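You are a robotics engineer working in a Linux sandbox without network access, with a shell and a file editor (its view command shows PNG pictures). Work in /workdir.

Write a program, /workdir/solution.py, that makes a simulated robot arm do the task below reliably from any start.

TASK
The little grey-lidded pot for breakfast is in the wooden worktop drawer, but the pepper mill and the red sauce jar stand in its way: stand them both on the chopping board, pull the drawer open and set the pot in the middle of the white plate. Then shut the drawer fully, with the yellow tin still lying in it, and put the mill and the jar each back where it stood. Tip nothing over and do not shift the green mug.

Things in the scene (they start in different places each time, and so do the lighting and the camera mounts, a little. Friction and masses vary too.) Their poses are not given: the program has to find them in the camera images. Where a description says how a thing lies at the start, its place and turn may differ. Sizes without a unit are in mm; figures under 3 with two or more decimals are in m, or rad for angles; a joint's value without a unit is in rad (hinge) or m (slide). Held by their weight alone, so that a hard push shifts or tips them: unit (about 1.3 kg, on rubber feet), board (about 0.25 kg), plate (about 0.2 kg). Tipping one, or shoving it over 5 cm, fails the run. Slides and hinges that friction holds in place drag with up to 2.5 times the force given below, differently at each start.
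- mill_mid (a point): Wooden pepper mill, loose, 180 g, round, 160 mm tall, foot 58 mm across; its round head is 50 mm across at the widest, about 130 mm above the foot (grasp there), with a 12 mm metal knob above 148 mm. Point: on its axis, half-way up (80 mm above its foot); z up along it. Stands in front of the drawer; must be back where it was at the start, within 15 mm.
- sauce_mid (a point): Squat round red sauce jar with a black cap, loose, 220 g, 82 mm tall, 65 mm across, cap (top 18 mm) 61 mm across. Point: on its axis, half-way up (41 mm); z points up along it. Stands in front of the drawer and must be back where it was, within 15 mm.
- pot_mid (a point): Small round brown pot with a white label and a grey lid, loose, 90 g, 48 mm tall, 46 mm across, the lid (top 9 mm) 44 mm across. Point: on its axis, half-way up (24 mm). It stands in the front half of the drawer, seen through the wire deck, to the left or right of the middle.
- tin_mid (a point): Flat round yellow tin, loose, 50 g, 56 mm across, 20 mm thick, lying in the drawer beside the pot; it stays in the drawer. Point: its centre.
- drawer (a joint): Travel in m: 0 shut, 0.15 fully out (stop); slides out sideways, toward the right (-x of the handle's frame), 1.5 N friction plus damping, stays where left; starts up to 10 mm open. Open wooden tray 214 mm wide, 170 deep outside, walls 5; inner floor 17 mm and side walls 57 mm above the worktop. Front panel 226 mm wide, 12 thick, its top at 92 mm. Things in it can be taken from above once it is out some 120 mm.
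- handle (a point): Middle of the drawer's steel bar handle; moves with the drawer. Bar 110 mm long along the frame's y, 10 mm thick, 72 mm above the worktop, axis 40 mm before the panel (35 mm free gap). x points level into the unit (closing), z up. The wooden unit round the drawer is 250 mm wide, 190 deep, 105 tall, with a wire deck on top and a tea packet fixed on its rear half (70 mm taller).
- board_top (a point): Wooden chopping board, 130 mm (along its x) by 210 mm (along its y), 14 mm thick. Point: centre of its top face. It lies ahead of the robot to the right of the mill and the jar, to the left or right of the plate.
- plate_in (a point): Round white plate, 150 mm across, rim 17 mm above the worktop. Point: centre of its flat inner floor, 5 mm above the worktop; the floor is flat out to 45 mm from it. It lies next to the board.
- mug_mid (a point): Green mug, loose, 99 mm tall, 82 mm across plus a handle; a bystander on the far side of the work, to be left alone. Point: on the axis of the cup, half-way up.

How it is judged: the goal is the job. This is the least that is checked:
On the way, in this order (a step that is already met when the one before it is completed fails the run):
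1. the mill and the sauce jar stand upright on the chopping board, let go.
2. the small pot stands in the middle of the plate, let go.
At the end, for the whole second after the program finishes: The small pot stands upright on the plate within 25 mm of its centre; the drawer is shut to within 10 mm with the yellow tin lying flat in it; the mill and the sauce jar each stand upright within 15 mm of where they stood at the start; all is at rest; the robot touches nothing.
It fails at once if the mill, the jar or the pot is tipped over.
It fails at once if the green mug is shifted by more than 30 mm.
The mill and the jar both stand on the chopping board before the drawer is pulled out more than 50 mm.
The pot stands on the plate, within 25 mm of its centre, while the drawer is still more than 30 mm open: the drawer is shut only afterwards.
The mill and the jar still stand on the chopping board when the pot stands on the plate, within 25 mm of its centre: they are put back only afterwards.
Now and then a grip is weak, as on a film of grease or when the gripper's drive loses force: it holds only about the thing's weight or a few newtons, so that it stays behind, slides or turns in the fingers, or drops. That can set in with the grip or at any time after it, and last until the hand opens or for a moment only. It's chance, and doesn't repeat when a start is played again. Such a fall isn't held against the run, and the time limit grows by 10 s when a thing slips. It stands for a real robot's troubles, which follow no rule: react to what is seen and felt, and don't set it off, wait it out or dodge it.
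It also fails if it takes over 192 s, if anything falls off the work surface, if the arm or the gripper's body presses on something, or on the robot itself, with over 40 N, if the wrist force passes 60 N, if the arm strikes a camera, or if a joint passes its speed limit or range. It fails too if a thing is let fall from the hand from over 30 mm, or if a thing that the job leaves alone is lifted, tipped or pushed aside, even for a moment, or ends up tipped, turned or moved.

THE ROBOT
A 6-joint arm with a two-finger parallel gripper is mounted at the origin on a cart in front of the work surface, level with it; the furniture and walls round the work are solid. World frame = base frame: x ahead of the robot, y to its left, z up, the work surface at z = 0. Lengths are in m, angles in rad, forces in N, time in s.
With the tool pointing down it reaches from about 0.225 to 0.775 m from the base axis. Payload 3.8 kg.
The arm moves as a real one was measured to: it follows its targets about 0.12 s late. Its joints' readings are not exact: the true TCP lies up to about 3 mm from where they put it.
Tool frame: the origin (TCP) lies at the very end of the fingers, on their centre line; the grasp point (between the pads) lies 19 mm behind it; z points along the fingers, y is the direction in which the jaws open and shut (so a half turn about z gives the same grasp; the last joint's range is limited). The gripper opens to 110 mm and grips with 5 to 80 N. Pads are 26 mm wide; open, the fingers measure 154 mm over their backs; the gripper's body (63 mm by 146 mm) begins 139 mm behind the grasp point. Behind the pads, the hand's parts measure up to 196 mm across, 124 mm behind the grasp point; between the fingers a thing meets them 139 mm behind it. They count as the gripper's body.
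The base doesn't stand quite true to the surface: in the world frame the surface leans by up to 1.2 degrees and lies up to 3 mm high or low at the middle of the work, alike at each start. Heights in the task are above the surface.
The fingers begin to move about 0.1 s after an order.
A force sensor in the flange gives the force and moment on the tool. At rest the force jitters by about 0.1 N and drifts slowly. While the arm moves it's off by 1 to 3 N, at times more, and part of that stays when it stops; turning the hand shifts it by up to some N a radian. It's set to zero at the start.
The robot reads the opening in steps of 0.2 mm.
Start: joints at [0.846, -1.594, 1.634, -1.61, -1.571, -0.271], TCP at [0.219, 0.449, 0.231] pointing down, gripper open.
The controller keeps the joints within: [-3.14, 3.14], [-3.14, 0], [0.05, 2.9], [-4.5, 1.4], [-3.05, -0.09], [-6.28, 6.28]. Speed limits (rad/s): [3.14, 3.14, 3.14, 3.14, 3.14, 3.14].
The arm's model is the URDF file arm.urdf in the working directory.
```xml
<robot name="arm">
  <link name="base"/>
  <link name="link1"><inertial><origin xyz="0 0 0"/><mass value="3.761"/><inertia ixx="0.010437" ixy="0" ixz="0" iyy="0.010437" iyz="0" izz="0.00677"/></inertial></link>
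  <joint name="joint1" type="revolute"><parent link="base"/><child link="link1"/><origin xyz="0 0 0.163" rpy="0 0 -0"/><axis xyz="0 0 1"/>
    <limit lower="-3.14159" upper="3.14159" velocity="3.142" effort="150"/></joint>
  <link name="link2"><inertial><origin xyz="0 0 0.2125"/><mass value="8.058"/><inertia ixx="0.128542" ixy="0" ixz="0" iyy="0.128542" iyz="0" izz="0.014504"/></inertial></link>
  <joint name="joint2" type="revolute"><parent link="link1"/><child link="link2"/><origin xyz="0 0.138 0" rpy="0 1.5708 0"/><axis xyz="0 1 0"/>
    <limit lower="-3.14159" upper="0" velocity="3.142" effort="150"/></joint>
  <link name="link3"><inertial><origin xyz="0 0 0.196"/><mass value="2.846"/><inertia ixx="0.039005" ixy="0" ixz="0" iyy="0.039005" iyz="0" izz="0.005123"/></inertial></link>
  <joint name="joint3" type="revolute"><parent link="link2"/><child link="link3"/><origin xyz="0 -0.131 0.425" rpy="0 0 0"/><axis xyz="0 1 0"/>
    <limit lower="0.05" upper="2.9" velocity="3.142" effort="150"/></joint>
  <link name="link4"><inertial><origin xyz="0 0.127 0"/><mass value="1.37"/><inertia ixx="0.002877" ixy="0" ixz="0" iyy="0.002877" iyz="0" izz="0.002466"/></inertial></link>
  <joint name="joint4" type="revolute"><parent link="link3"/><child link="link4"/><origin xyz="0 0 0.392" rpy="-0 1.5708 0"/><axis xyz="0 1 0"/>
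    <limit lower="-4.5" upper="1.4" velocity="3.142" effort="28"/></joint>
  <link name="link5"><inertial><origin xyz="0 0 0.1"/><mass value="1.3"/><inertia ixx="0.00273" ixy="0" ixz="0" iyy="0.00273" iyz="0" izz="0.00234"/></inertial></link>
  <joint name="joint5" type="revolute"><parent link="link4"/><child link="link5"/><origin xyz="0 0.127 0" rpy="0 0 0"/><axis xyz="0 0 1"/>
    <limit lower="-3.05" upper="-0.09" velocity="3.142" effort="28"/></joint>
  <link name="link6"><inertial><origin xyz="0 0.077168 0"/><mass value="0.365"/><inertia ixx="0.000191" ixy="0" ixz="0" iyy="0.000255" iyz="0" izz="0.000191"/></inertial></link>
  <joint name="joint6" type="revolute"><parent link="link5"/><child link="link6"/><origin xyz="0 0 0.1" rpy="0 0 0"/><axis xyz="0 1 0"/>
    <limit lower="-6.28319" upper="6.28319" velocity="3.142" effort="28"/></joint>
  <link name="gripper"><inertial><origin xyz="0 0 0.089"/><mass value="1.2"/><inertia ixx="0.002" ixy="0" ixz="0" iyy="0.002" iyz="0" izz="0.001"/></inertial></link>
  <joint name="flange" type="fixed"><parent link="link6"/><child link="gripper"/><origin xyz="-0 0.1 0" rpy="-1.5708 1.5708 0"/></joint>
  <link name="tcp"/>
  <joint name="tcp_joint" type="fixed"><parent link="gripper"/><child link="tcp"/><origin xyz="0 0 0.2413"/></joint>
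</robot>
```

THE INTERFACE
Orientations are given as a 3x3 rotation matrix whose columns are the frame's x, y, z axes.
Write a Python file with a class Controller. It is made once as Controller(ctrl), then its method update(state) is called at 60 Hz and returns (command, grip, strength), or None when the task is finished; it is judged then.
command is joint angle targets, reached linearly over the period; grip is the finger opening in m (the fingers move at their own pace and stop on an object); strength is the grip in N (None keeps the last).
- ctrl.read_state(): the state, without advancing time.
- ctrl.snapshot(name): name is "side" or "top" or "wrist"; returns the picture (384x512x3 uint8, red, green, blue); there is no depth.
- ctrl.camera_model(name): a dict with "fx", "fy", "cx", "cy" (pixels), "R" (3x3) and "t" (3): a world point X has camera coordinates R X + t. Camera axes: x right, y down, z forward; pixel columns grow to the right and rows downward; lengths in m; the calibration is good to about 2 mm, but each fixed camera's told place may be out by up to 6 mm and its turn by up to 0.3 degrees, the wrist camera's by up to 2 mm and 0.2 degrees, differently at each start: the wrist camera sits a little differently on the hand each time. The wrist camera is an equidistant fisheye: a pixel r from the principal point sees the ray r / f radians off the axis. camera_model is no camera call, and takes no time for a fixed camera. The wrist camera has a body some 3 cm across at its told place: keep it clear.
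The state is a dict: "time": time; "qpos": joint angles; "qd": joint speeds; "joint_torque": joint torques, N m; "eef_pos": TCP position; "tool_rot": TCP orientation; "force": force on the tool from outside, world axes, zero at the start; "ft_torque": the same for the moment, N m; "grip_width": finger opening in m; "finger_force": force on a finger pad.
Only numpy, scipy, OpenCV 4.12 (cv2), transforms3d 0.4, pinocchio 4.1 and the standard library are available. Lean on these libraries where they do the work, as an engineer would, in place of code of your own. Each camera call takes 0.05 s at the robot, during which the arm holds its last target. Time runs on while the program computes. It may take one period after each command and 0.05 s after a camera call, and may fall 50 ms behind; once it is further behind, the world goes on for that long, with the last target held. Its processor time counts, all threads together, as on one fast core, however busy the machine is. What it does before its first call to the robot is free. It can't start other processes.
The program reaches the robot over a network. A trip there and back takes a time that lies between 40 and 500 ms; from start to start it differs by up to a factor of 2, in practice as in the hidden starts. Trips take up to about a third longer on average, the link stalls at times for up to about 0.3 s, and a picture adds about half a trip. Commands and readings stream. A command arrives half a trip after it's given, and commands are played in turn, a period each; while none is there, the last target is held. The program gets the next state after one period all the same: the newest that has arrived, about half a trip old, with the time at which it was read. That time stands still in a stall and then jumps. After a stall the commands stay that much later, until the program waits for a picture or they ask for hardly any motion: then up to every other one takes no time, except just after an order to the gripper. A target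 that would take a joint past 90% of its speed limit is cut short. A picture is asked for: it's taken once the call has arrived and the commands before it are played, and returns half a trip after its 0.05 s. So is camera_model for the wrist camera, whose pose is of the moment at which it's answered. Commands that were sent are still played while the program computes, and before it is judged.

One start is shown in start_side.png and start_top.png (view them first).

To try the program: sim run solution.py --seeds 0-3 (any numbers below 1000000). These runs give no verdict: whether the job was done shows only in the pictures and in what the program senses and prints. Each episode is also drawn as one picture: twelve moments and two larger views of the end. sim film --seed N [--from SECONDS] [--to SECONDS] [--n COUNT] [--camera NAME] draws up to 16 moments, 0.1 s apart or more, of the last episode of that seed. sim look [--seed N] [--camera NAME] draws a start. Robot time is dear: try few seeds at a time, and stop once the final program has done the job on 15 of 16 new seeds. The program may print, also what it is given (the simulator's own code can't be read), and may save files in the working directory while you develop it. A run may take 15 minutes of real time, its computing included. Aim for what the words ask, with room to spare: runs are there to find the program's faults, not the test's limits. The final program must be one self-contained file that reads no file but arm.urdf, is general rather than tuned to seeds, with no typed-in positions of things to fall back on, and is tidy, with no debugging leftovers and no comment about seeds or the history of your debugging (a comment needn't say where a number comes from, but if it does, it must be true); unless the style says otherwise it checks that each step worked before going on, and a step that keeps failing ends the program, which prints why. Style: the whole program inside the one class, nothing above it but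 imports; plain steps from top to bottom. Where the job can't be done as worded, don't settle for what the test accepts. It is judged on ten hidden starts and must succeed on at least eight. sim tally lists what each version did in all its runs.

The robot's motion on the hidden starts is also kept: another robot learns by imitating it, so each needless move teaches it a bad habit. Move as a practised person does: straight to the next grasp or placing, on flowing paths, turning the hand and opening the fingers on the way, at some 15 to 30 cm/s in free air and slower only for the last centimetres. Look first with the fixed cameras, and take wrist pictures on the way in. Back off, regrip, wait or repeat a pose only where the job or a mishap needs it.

View /workdir/start_side.png

View /workdir/start_top.png

```bash
cd /workdir; ls -la; sim --help; sim run --help; sim look --help; sim film --help; nproc; python3 -V; pip list 2>/dev/null
```

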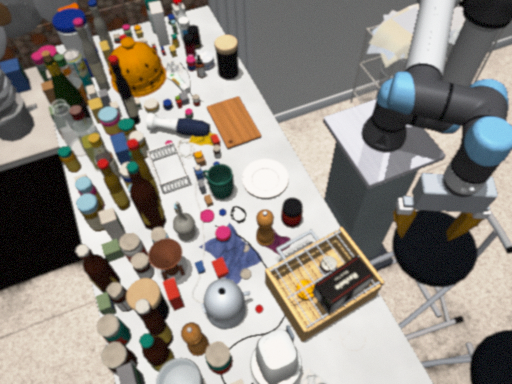

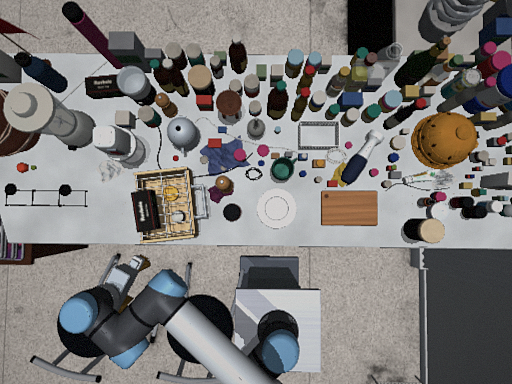

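```text
total 748
drwxr-xr-x  3 agent agent   4096 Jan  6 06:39 .
drwxr-xr-x 23 root  root    4096 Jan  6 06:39 ..
-rw-r--r--  1 agent agent   2853 Jan  1  1970 arm.urdf
drwxr-xr-x  2 agent agent   4096 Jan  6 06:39 pics
-rw-r--r--  1 agent agent 360513 Jan  1  1970 start_side.png
-rw-r--r--  1 agent agent 381886 Jan  1  1970 start_top.png
usage: sim [-h] {run,look,film,tally} ...

positional arguments:
  {run,look,film,tally}

options:
  -h, --help            show this help message and exit
usage: sim run [-h] [--seeds SEEDS] [--film] program

positional arguments:
  program

options:
  -h, --help     show this help message and exit
  --seeds SEEDS
  --film
usage: sim look [-h] [--seed SEED] [--camera CAMERA]

options:
  -h, --help       show this help message and exit
  --seed SEED
  --camera CAMERA
usage: sim film [-h] [--seed SEED] [--from START] [--to STOP] [--n N]
                [--camera CAMERA]

options:
  -h, --help       show this help message and exit
  --seed SEED
  --from START
  --to STOP
  --n N
  --camera CAMERA
4
Python 3.13.15
```

```bash
cd /workdir; for s in 0 1 2 3; do for c in top side; do sim look --seed $s --camera $c; done; done; sim look --seed 0 --camera wrist; ls -la pics; python3 -c "import cv2,scipy,pinocchio,numpy;print(cv2.__version__,scipy.__version__,numpy.__version__)"; python3 -c "import matplotlib"; sim tally
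```

```text
picture: /workdir/pics/look_1.png
picture: /workdir/pics/look_2.png
picture: /workdir/pics/look_3.png
picture: /workdir/pics/look_4.png
picture: /workdir/pics/look_5.png
picture: /workdir/pics/look_6.png
picture: /workdir/pics/look_7.png
picture: /workdir/pics/look_8.png
picture: /workdir/pics/look_9.png
total 3192
drwxr-xr-x 2 agent agent   4096 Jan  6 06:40 .
drwxr-xr-x 3 agent agent   4096 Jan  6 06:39 ..
-rw-r--r-- 1 agent agent 379635 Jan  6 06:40 look_1.png
-rw-r--r-- 1 agent agent 354800 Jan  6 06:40 look_2.png
-rw-r--r-- 1 agent agent 382983 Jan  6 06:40 look_3.png
-rw-r--r-- 1 agent agent 357835 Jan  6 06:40 look_4.png
-rw-r--r-- 1 agent agent 387367 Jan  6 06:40 look_5.png
-rw-r--r-- 1 agent agent 356537 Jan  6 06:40 look_6.png
-rw-r--r-- 1 agent agent 383231 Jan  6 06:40 look_7.png
-rw-r--r-- 1 agent agent 360004 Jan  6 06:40 look_8.png
-rw-r--r-- 1 agent agent 281588 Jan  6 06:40 look_9.png
4.12.0 1.16.1 2.3.5
no runs yet
Traceback (most recent call last):
  File "<string>", line 1, in <module>
    import matplotlib
ModuleNotFoundError: No module named 'matplotlib'
```

```bash
cd /workdir; mkdir -p dev; cat > dev/m.py <<'E'
import cv2,numpy as np
t=[cv2.imread(f'pics/look_{i}.png') for i in (1,3,5,7)]
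s=[cv2.imread(f'pics/look_{i}.png') for i in (2,4,6,8)]
print(t[0].shape)
def g(l,f): 
    l=[f(x) for x in l]
    return np.vstack([np.hstack(l[:2]),np.hstack(l[2:])])
cv2.imwrite('dev/t.png',g(t,lambda x:cv2.resize(x[100:270,110:410],None,fx=3,fy=3,interpolation=cv2.INTER_CUBIC)))
cv2.imwrite('dev/s.png',g(s,lambda x:cv2.resize(x[70:360,140:420],None,fx=2.7,fy=2.7,interpolation=cv2.INTER_CUBIC)))
E
python3 dev/m.py
```

View /workdir/dev/t.png

View /workdir/dev/s.png

View /workdir/pics/look_9.png

```text
(384, 512, 3)
```

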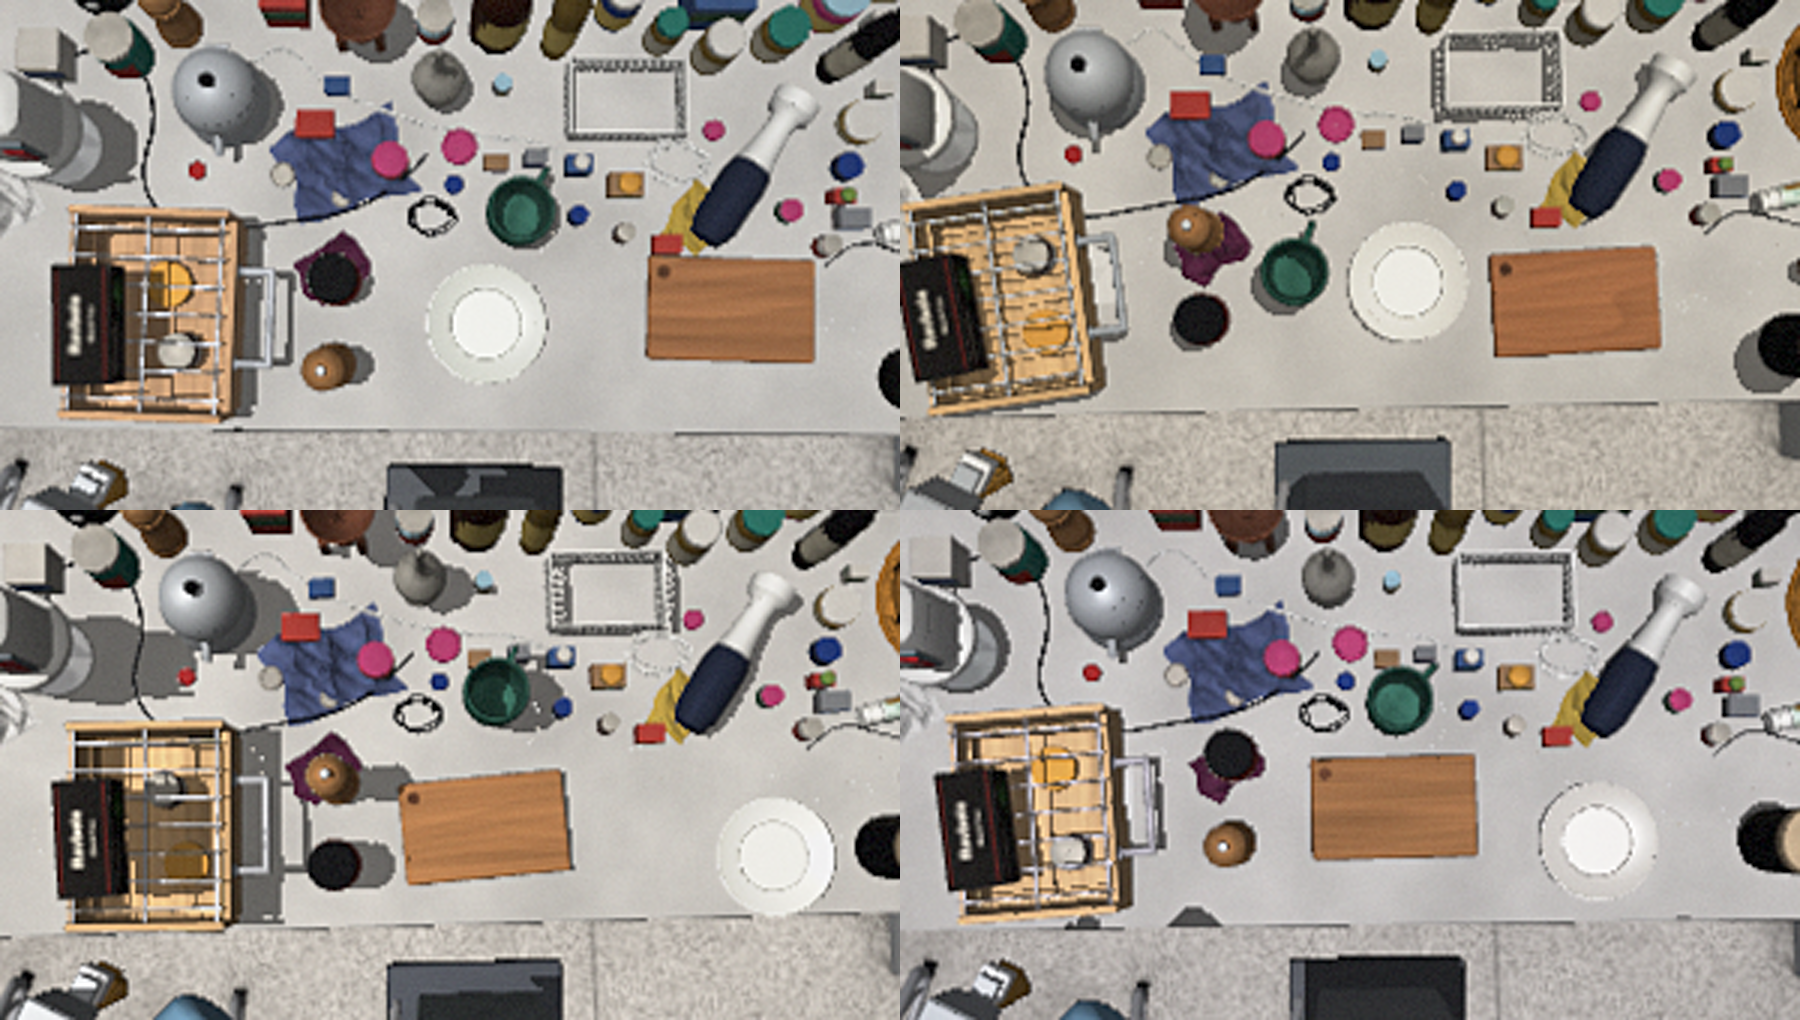

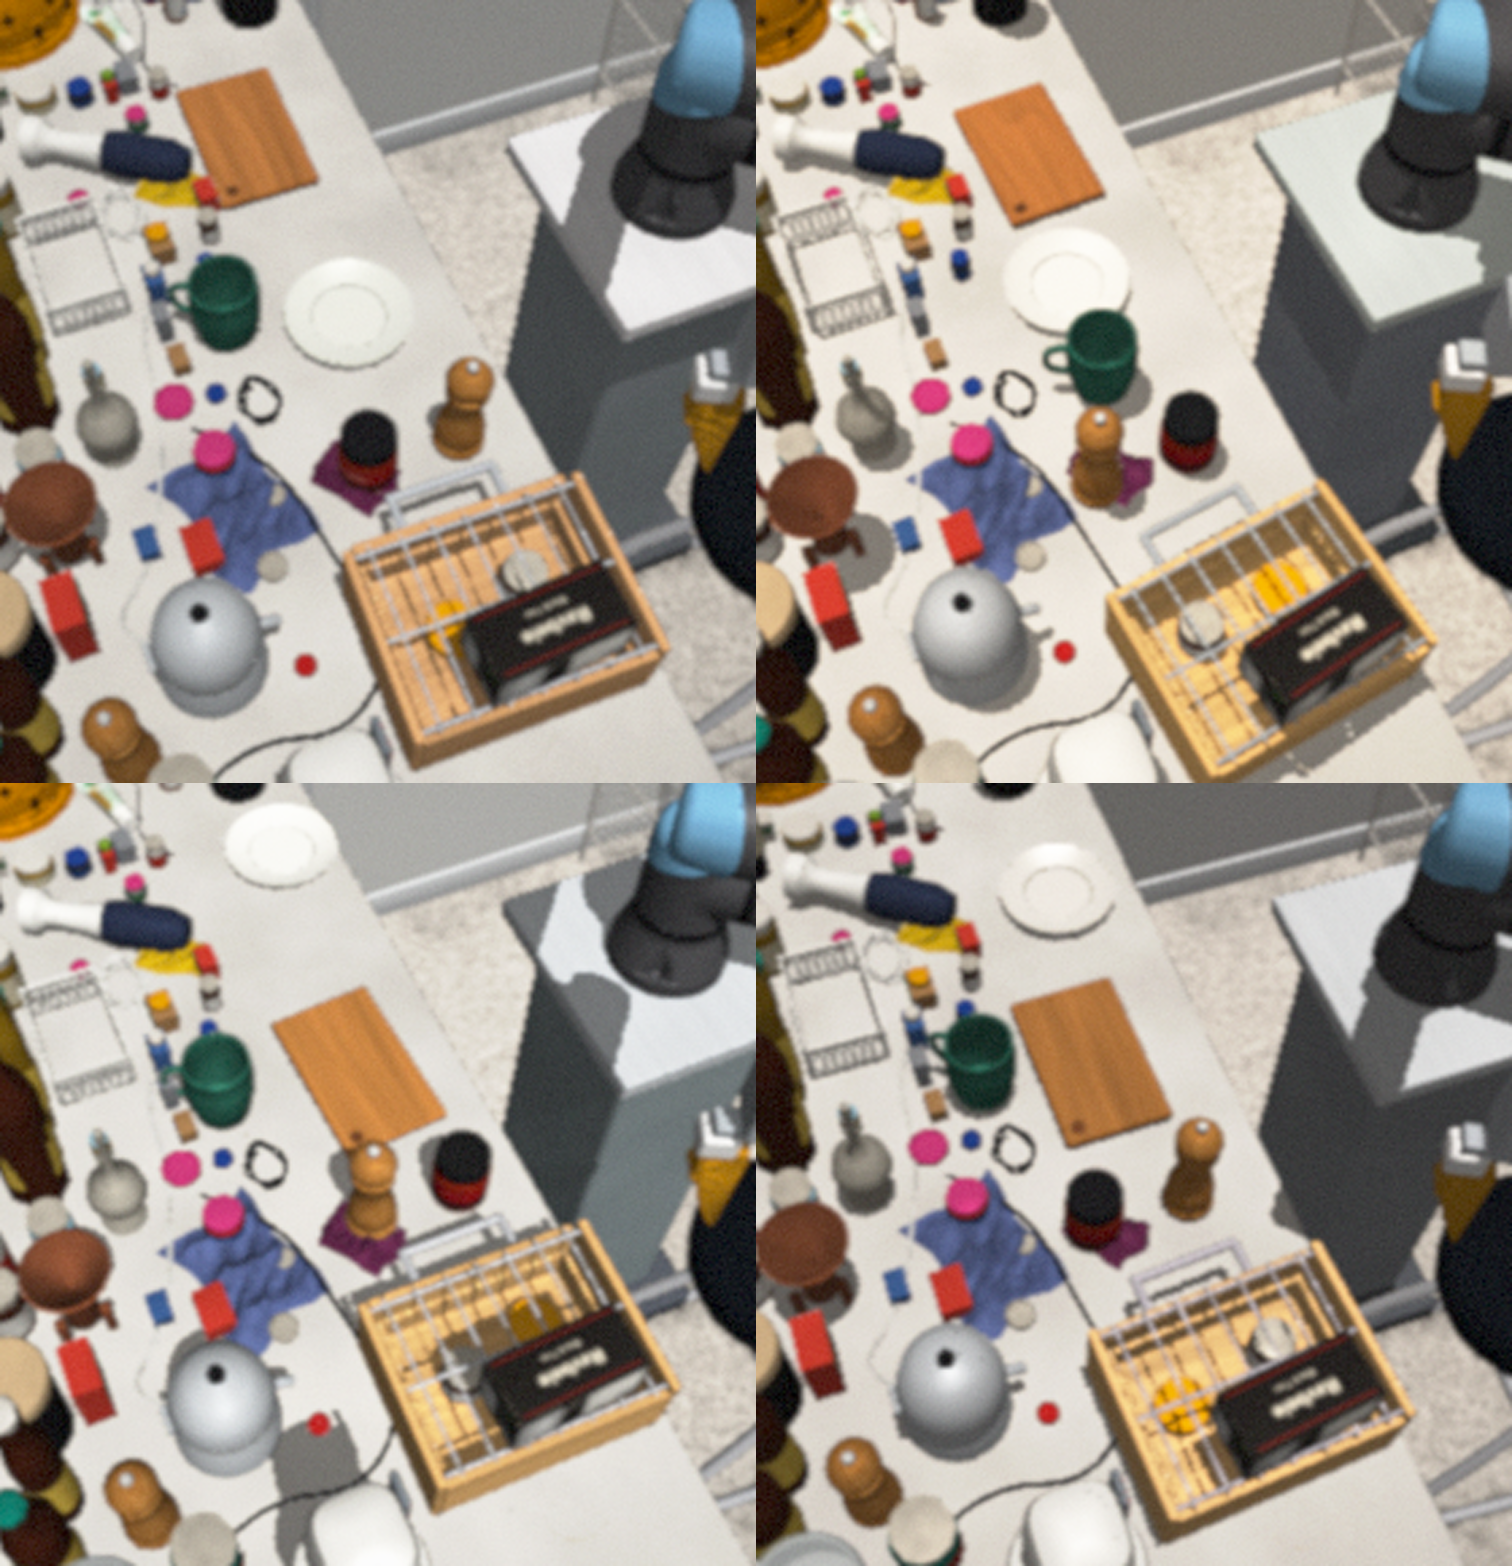

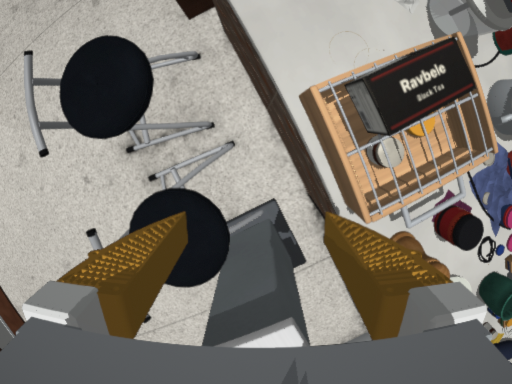

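```bash
cd /workdir; mkdir -p dev/data; cat > dev/grab.py <<'E'
import numpy as np, pickle, time, os
class Controller:
    def __init__(s,ctrl):
        d={}
        d['s0']=ctrl.read_state()
        for n in ('top','side','wrist'):
            d[n]=ctrl.snapshot(n); print(n,ctrl.read_state()['time'])
            d[n+'_m']=ctrl.camera_model(n); print(n,ctrl.read_state()['time'])
        d['s1']=ctrl.read_state()
        k=len(os.listdir('/workdir/dev/data'))
        import hashlib
        h=hashlib.md5(np.asarray(d['top_m']['t']).tobytes()).hexdigest()[:6]
        pickle.dump(d,open(f'/workdir/dev/data/g_{h}.pkl','wb'))
        print('saved',h)
        np.set_printoptions(precision=4,suppress=True)
        for n in ('top','side','wrist'):
            m=d[n+'_m']; print(n,m, -np.array(m['R']).T@m['t'])
        print(d['s1'])
    def update(s,st): return None
E
time sim run dev/grab.py --seeds 0-1; ls dev/data pics
```

```text
seed 0: ran (1.86 s)
  peaks (forces smoothed over 0.04 s; joint_speed as a share of its limit): {'wrist_N': 0.02, 'joint_speed': 0.0}
  printed:
    top 0.1167
    top 0.1167
    side 0.2667
    side 0.2667
    wrist 0.4583
    wrist 0.525
    saved 30a91c
    top {'fx': 367.70455913087943, 'fy': 367.70455913087943, 'cx': 251.26948632714178, 'cy': 191.8101753656219, 'R': array([[ 0.0027, -1.    ,  0.0096],
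           [-0.9987, -0.0032, -0.0516],
           [ 0.0517, -0.0094, -0.9986]]), 't': array([0.1016, 0.5073, 1.3663])} [0.4358 0.1161 1.3896]
    side {'fx': 450.03622949009764, 'fy': 450.03622949009764, 'cx': 261.2466471247932, 'cy': 187.4758208857883, 'R': array([[-0.9317,  0.3633, -0.004 ],
           [ 0.3039,  0.7733, -0.5565],
           [-0.1991, -0.5197, -0.8308]]), 't': array([ 0.4232, -0.1606,  1.5197])} [0.7456 0.7603 1.1749]
    wrist {'fx': 297.3186396354542, 'fy': 297.3186396354542, 'cx': 260.17358663139663, 'cy': 194.53881502151717, 'R': array([[ 0.8992, -0.4376,  0.0005],
           [-0.425 , -0.873 ,  0.2393],
           [-0.1043, -0.2154, -0.9709]]), 't': array([-0.0057,  0.455 ,  0.5779])} [0.2588 0.5192 0.4522]
    {'time': 0.525, 'qpos': array([ 0.8457, -1.5943,  1.6338, -1.6103, -1.5708, -0.2713]), 'qd': array([ 0.0012, -0.0019, -0.0004, -0.0001,  0.0001, -0.0013]), 'joint_torque': array([ -0.0932, -23.0365, -24.5778,  -2.8014,  -0.0433,  -0.0091]), 'eef_pos': array([0.2192, 0.4494, 0.2311]), 'tool_rot': array([[-0.4384, -0.8988, -0.    ],
           [-0.8988,  0.4384, -0.    ],
           [ 0.    ,  0.    , -1.    ]]), 'force': array([-0.0403, -0.0154, -0.1665]), 'ft_torque': array([-0.004 ,  0.0028, -0.003 ]), 'finger_force': 0.0, 'grip_width': 0.11044000000000001}
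seed 1: ran (1.88 s)
  peaks (forces smoothed over 0.04 s; joint_speed as a share of its limit): {'wrist_N': 0.02, 'joint_speed': 0.0}
  printed:
    top 0.125
    top 0.125
    side 0.2917
    side 0.2917
    wrist 0.4667
    wrist 0.55
    saved 0857c3
    top {'fx': 367.70455913087943, 'fy': 367.70455913087943, 'cx': 251.26948632714178, 'cy': 191.8101753656219, 'R': array([[-0.0193, -0.9997,  0.0141],
           [-0.9994,  0.0189, -0.0274],
           [ 0.0271, -0.0146, -0.9995]]), 't': array([0.0942, 0.4712, 1.3743])} [0.4356 0.1053 1.3852]
    side {'fx': 450.03622949009764, 'fy': 450.03622949009764, 'cx': 261.2466471247932, 'cy': 187.4758208857883, 'R': array([[-0.9257,  0.3783, -0.0036],
           [ 0.3168,  0.7697, -0.5543],
           [-0.2069, -0.5142, -0.8323]]), 't': array([ 0.4213, -0.1669,  1.5486])} [0.7633 0.7654 1.198 ]
    wrist {'fx': 297.3186396354542, 'fy': 297.3186396354542, 'cx': 260.17358663139663, 'cy': 194.53881502151717, 'R': array([[ 0.8992, -0.4376,  0.0005],
           [-0.425 , -0.873 ,  0.2393],
           [-0.1043, -0.2154, -0.9709]]), 't': array([-0.0057,  0.455 ,  0.5779])} [0.2588 0.5192 0.4522]
    {'time': 0.55, 'qpos': array([ 0.8457, -1.5943,  1.6338, -1.6103, -1.5708, -0.2713]), 'qd': array([ 0.001 ,  0.0004,  0.    , -0.002 , -0.    , -0.0001]), 'joint_torque': array([ -0.0867, -23.0534, -24.5764,  -2.8292,  -0.03  ,  -0.0009]), 'eef_pos': array([0.2192, 0.4494, 0.2311]), 'tool_rot': array([[-0.4384, -0.8988, -0.    ],
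           [-0.8988,  0.4384,  0.0001],
           [-0.0001,  0.    , -1.    ]]), 'force': array([-0.0334, -0.0041,  0.3375]), 'ft_torque': array([-0.0016, -0.0063, -0.0139]), 'finger_force': 0.0, 'grip_width': 0.11044000000000001}
2 run
dev/data:
g_0857c3.pkl
g_30a91c.pkl

pics:
look_1.png
look_2.png
look_3.png
look_4.png
look_5.png
look_6.png
look_7.png
look_8.png
look_9.png

real	0m9.079s
user	0m0.046s
sys	0m0.016s
```

```bash
cd /workdir; cat > dev/grab.py <<'E'
import numpy as np, pickle, time, os
class Controller:
    def __init__(s,ctrl):
        d={}
        for n in ('top','side','wrist'):
            d[n]=ctrl.snapshot(n)
            d[n+'_m']=ctrl.camera_model(n)
        d['s1']=ctrl.read_state()
        import hashlib
        h=hashlib.md5(np.asarray(d['top_m']['t']).tobytes()).hexdigest()[:6]
        pickle.dump(d,open(f'/workdir/dev/data/g_{h}.pkl','wb'))
        print('saved',h,d['s1']['time'])
    def update(s,st): return None
E
sim run dev/grab.py --seeds 2-19 > dev/grab.log; grep -E "^seed|saved" dev/grab.log | paste - - | awk '{print $2,$7,$8}' | tr -d ':' | while read s h t; do mv dev/data/g_$h.pkl dev/data/s$s.pkl; echo $s $t; done; mv dev/data/g_30a91c.pkl dev/data/s0.pkl; mv dev/data/g_0857c3.pkl dev/data/s1.pkl; ls dev/data
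cat > dev/u.py <<'E'
import numpy as np, cv2, pickle
np.set_printoptions(precision=4,suppress=True,linewidth=160)
def load(s): return pickle.load(open(f'/workdir/dev/data/s{s}.pkl','rb'))
def proj(m,X,fish=False):
    c=X@np.array(m['R']).T+m['t']
    if fish:
        r=np.hypot(c[...,0],c[...,1])+1e-12; k=np.arctan2(r,c[...,2])/r
    else: k=1/c[...,2]
    return np.stack([m['fx']*c[...,0]*k+m['cx'],m['fy']*c[...,1]*k+m['cy']],-1)
def ortho(img,m,z,x0=.72,x1=.28,y0=.62,y1=-.48,res=.002,fish=False):
    xs=np.arange(x0,x1,-res); ys=np.arange(y0,y1,-res)
    X=np.stack(np.broadcast_arrays(xs[:,None],ys[None],z),-1)
    p=proj(m,X,fish).astype(np.float32)
    return cv2.remap(img,p[...,0],p[...,1],cv2.INTER_CUBIC)
def tile(l,n):
    while len(l)%n: l=l+[np.zeros_like(l[0])]
    return np.vstack([np.hstack(l[i:i+n]) for i in range(0,len(l),n)])
def save(p,im): cv2.imwrite('/workdir/dev/'+p,im[...,::-1] if im.ndim==3 else im)
E
cd dev; python3 -c "
from u import *
l=[]
for s in range(20):
    d=load(s); o=ortho(d['top'],d['top_m'],0.02)
    cv2.putText(o,str(s),(5,20),0,.7,(255,0,0),2); l.append(o)
save('t.png',tile(l,3))
l=[load(s)['wrist'][:300,250:] for s in range(20)]
save('w.png',tile(l,7))
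"
```

View /workdir/dev/t.png

View /workdir/dev/w.png

```text
2 0.5833
3 0.7167
4 0.5083
5 0.8083
6 0.675
7 0.675
8 0.6833
9 0.575
10 0.6167
11 0.6333
12 0.4917
13 0.6833
14 0.4833
15 0.4917
16 0.5333
17 0.6
18 0.5917
19 0.7667
s0.pkl
s1.pkl
s10.pkl
s11.pkl
s12.pkl
s13.pkl
s14.pkl
s15.pkl
s16.pkl
s17.pkl
s18.pkl
s19.pkl
s2.pkl
s3.pkl
s4.pkl
s5.pkl
s6.pkl
s7.pkl
s8.pkl
s9.pkl
```

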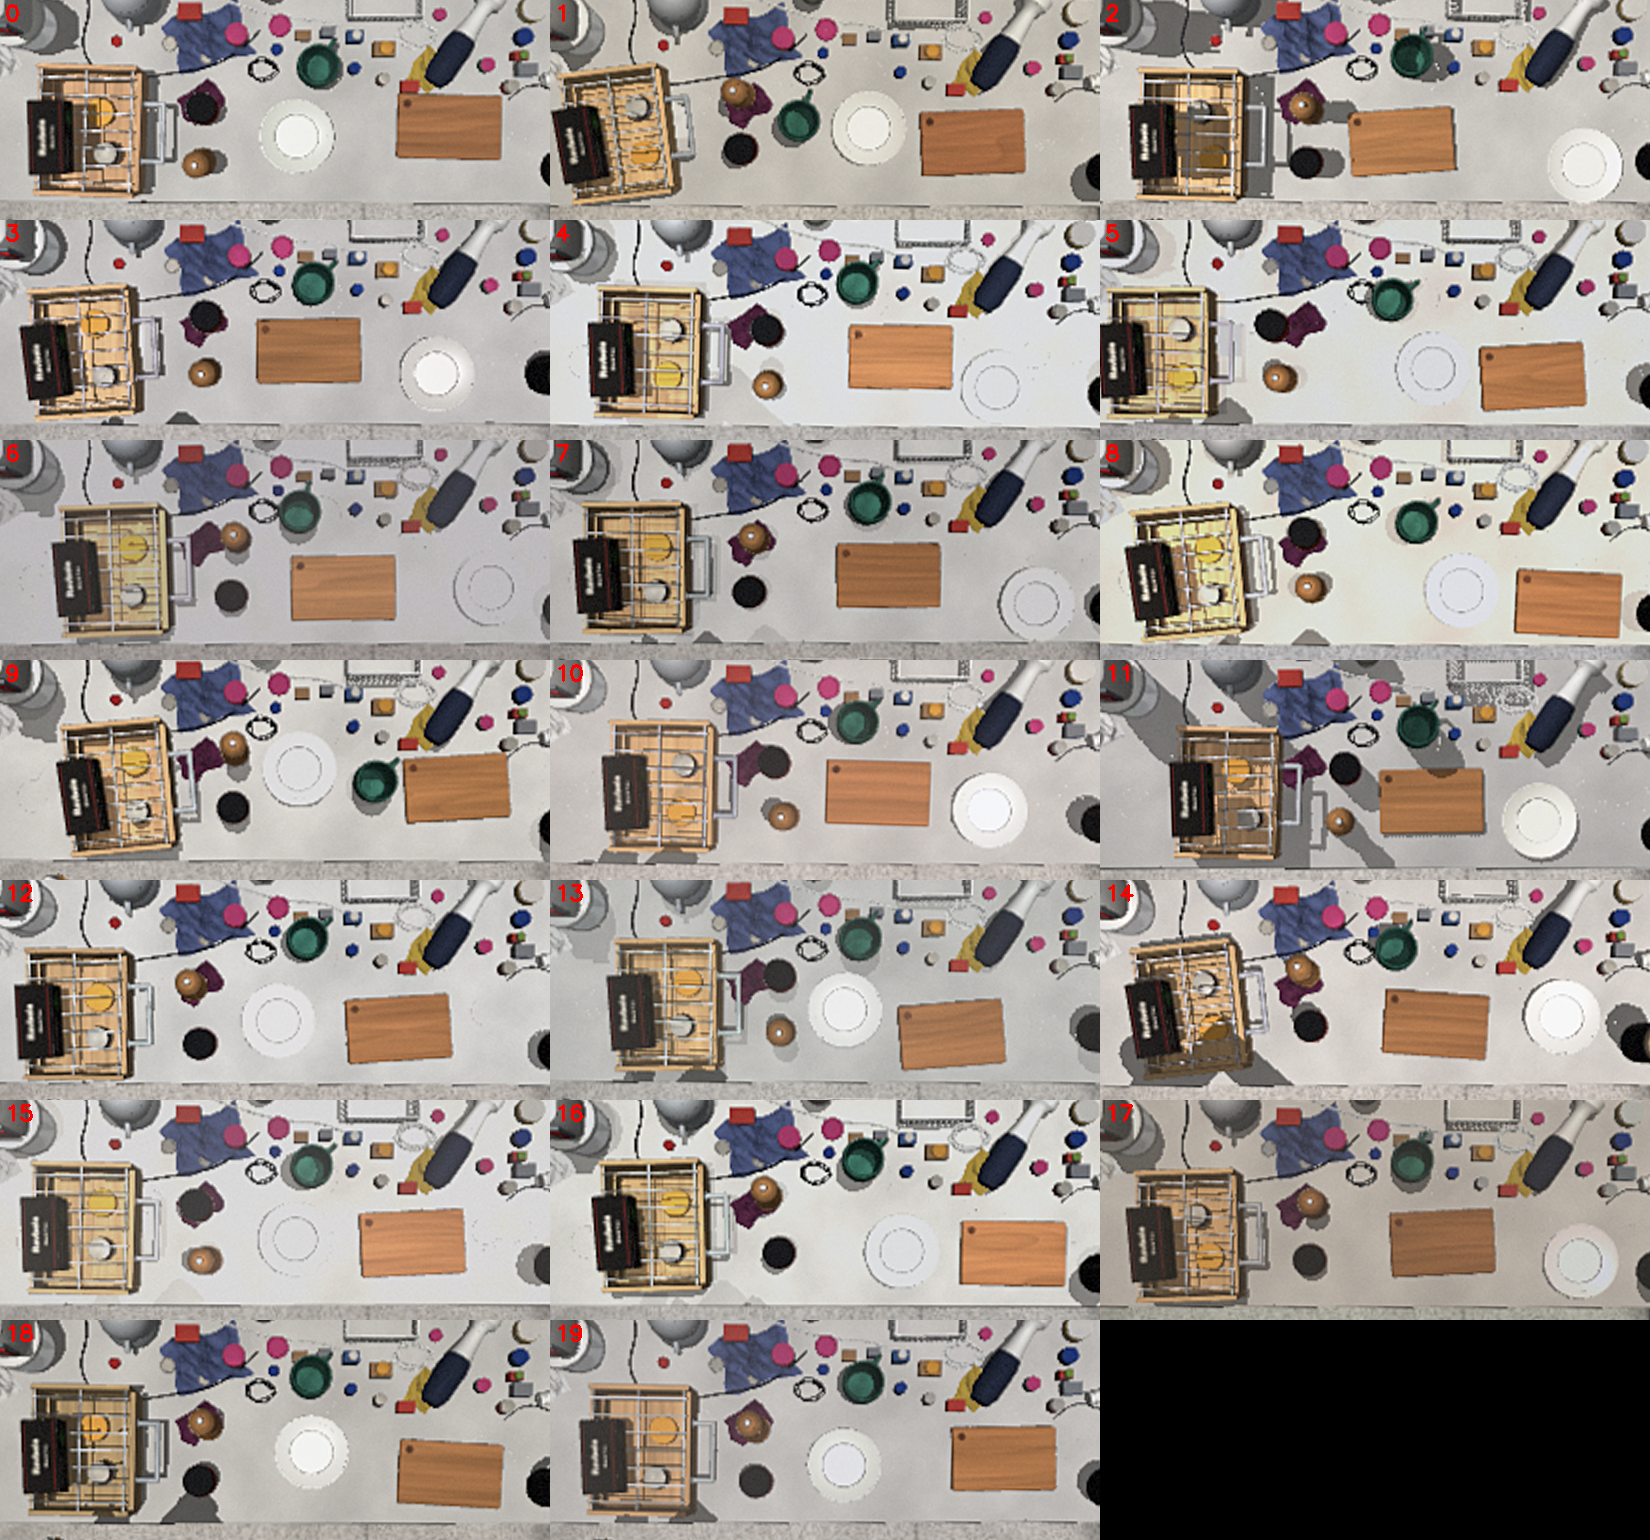

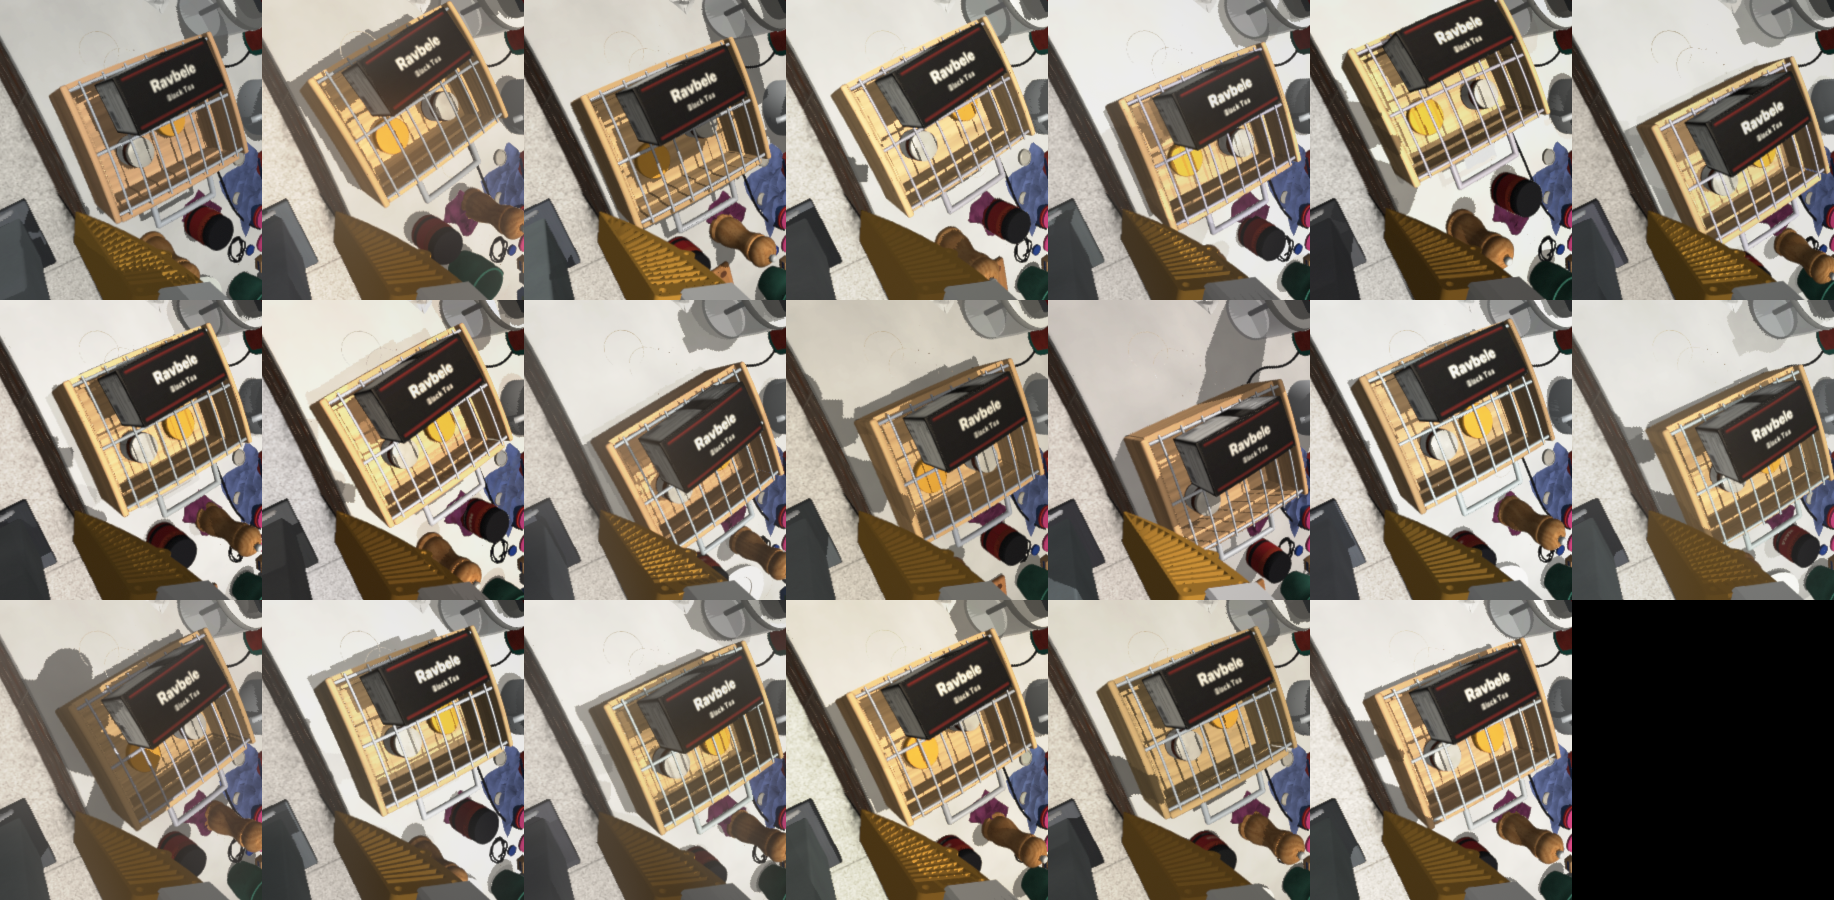

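```bash
cd /workdir; cat > dev/explore.py <<'E'
import numpy as np, pickle, pinocchio as pin
from scipy.ndimage import uniform_filter1d
class Controller:
    def __init__(s,ctrl):
        s.ctrl=ctrl
        s.model=pin.buildModelFromUrdf('arm.urdf'); s.data=s.model.createData(); s.tcp=s.model.getFrameId('tcp')
        s.st=ctrl.read_state(); s.q=np.array(s.st['qpos']); s.grip=.11; s.log=[]; s.pics=[]
        R=s.st['tool_rot']; s.p=np.r_[s.st['eef_pos'],np.arctan2(-R[1,0],-R[0,0])]
        s.g=s.job()
    def update(s,st):
        s.st=st; s.log.append((st,s.p.copy(),s.grip))
        try: next(s.g)
        except StopIteration:
            pickle.dump((s.log,s.pics),open('/workdir/dev/data/ex.pkl','wb')); return None
        return s.q.copy(),s.grip,15.
    def goto(s,p):
        c,n=np.cos(p[3]),np.sin(p[3])
        T=pin.SE3(np.array([[-c,-n,0],[-n,c,0],[0,0,-1.]]),p[:3].copy())
        for i in range(3):
            J=pin.computeFrameJacobian(s.model,s.data,s.q,s.tcp)
            pin.framesForwardKinematics(s.model,s.data,s.q)
            s.q=s.q+np.linalg.solve(J,pin.log(s.data.oMf[s.tcp].actInv(T)).vector)
        s.p=p.copy()
    def move(s,*w):
        for b in w:
            a=s.p.copy(); b=np.array(b,float); n=int(60*max(.5,np.linalg.norm((b-a)*[1,1,1,.16])/.18))
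            for i in range(1,n+1):
                u=i/n; s.goto(a+(b-a)*(10*u**3-15*u**4+6*u**5)); yield
    def wait(s,t):
        for i in range(int(t*60)): yield
    def pic(s,tag,cams=('wrist',)):
        for c in cams:
            im=s.ctrl.snapshot(c); st=s.ctrl.read_state(); m=s.ctrl.camera_model(c)
            s.pics.append((tag,c,im,m,st))
    def touch(s,x,y,a):
        yield from s.move((x,y,.06,a),(x,y,.014,a))
        yield from s.wait(.3); f0=s.st['force'][2]
        while s.st['force'][2]-f0<3 and s.p[2]>-.02:
            s.goto(s.p-[0,0,.008/60,0]); yield
        print('touch',s.st['eef_pos'],s.p,s.st['force'])
        yield from s.wait(.3)
        print('   then',s.st['eef_pos'],s.st['force'])
        yield from s.move((x,y,.06,a))
    def job(s):
        h=np.pi/2
        s.pic('start',('top','side','wrist'))
        yield from s.move((.399,.2135,.23,h)); s.pic('mill_moving')
        yield from s.wait(.5); s.pic('mill',('wrist','top','side'))
        yield from s.move((.399,.2135,.18,h)); yield from s.wait(.4); s.pic('mill2')
        yield from s.move((.501,.213,.2,h)); yield from s.wait(.4); s.pic('jar')
        s.grip=.03
        yield from s.move((.453,.289,.2,0)); yield from s.wait(.4); s.pic('handle',('wrist','top','side'))
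        yield from s.move((.453,.289,.13,0)); yield from s.wait(.4); s.pic('handle2')
        yield from s.move((.453,.289,.2,0),(.453,.36,.22,h)); yield from s.wait(.4); s.pic('unit')
        s.grip=0.
        yield from s.move((.42,.12,.22,h)); yield from s.wait(.4); s.pic('plate')
        for x,y in ((.52,.125),(.35,.125),(.35,-.1),(.49,-.12),(.35,-.36)):
            yield from s.touch(x,y,h)
E
sim run dev/explore.py --seeds 0
cd dev; python3 -c "
from u import *
log,pics=pickle.load(open('data/ex.pkl','rb'))
l=[]
for tag,c,im,m,st in pics:
    im=im.copy(); cv2.putText(im,tag,(5,20),0,.7,(255,0,0),2); 
    if tag!='start': l.append(im)
save('w.png',tile(l,3))
"
```

View /workdir/dev/w.png

```text
seed 0: ran (39.9 s, 0.05 s of it while the program computed)
  peaks (forces smoothed over 0.04 s; joint_speed as a share of its limit): {'wrist_N': 54.2, 'joint_speed': 0.69}
  printed:
    touch [ 0.520045    0.12502513 -0.00275585] [ 0.52        0.125      -0.00493333  1.57079633] [-4.7446361  -0.10546099  3.06251755]
       then [ 0.5204191   0.12498435 -0.00382418] [-12.7741021   -0.55197327  23.05243987]
    touch [ 0.35004732  0.12500194 -0.00224767] [ 0.35        0.125      -0.00533333  1.57079633] [-5.56424679  0.41412905  4.78400749]
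       then [ 0.35060422  0.125001   -0.00380662] [-20.36979951   0.14175562  42.88217084]
    touch [ 3.50043147e-01 -1.00031000e-01 -3.15259511e-04] [ 0.35       -0.1        -0.00346667  1.57079633] [-5.08908521  0.70437008  3.1028675 ]
       then [ 0.35028037 -0.10015696 -0.00123054] [-10.24522447   4.29294666  21.16857394]
    touch [ 0.49001681 -0.12000897 -0.00060432] [ 0.49       -0.12       -0.00346667  1.57079633] [-4.42164729 -0.01237725  2.44817401]
       then [ 0.4903943  -0.12018834 -0.00200311] [-13.789246     5.06601897  28.96332377]
    touch [ 0.35003464 -0.36002773  0.00176674] [ 3.50000000e-01 -3.60000000e-01  3.23092247e-17  1.57079633e+00] [-4.37669087  0.65564436  4.31656412]
       then [ 0.35017394 -0.36038565  0.00091684] [-8.23737718  6.57023676 20.84587353]
seed 0 drawn, picture: /workdir/pics/film_21_0.png
1 run
```

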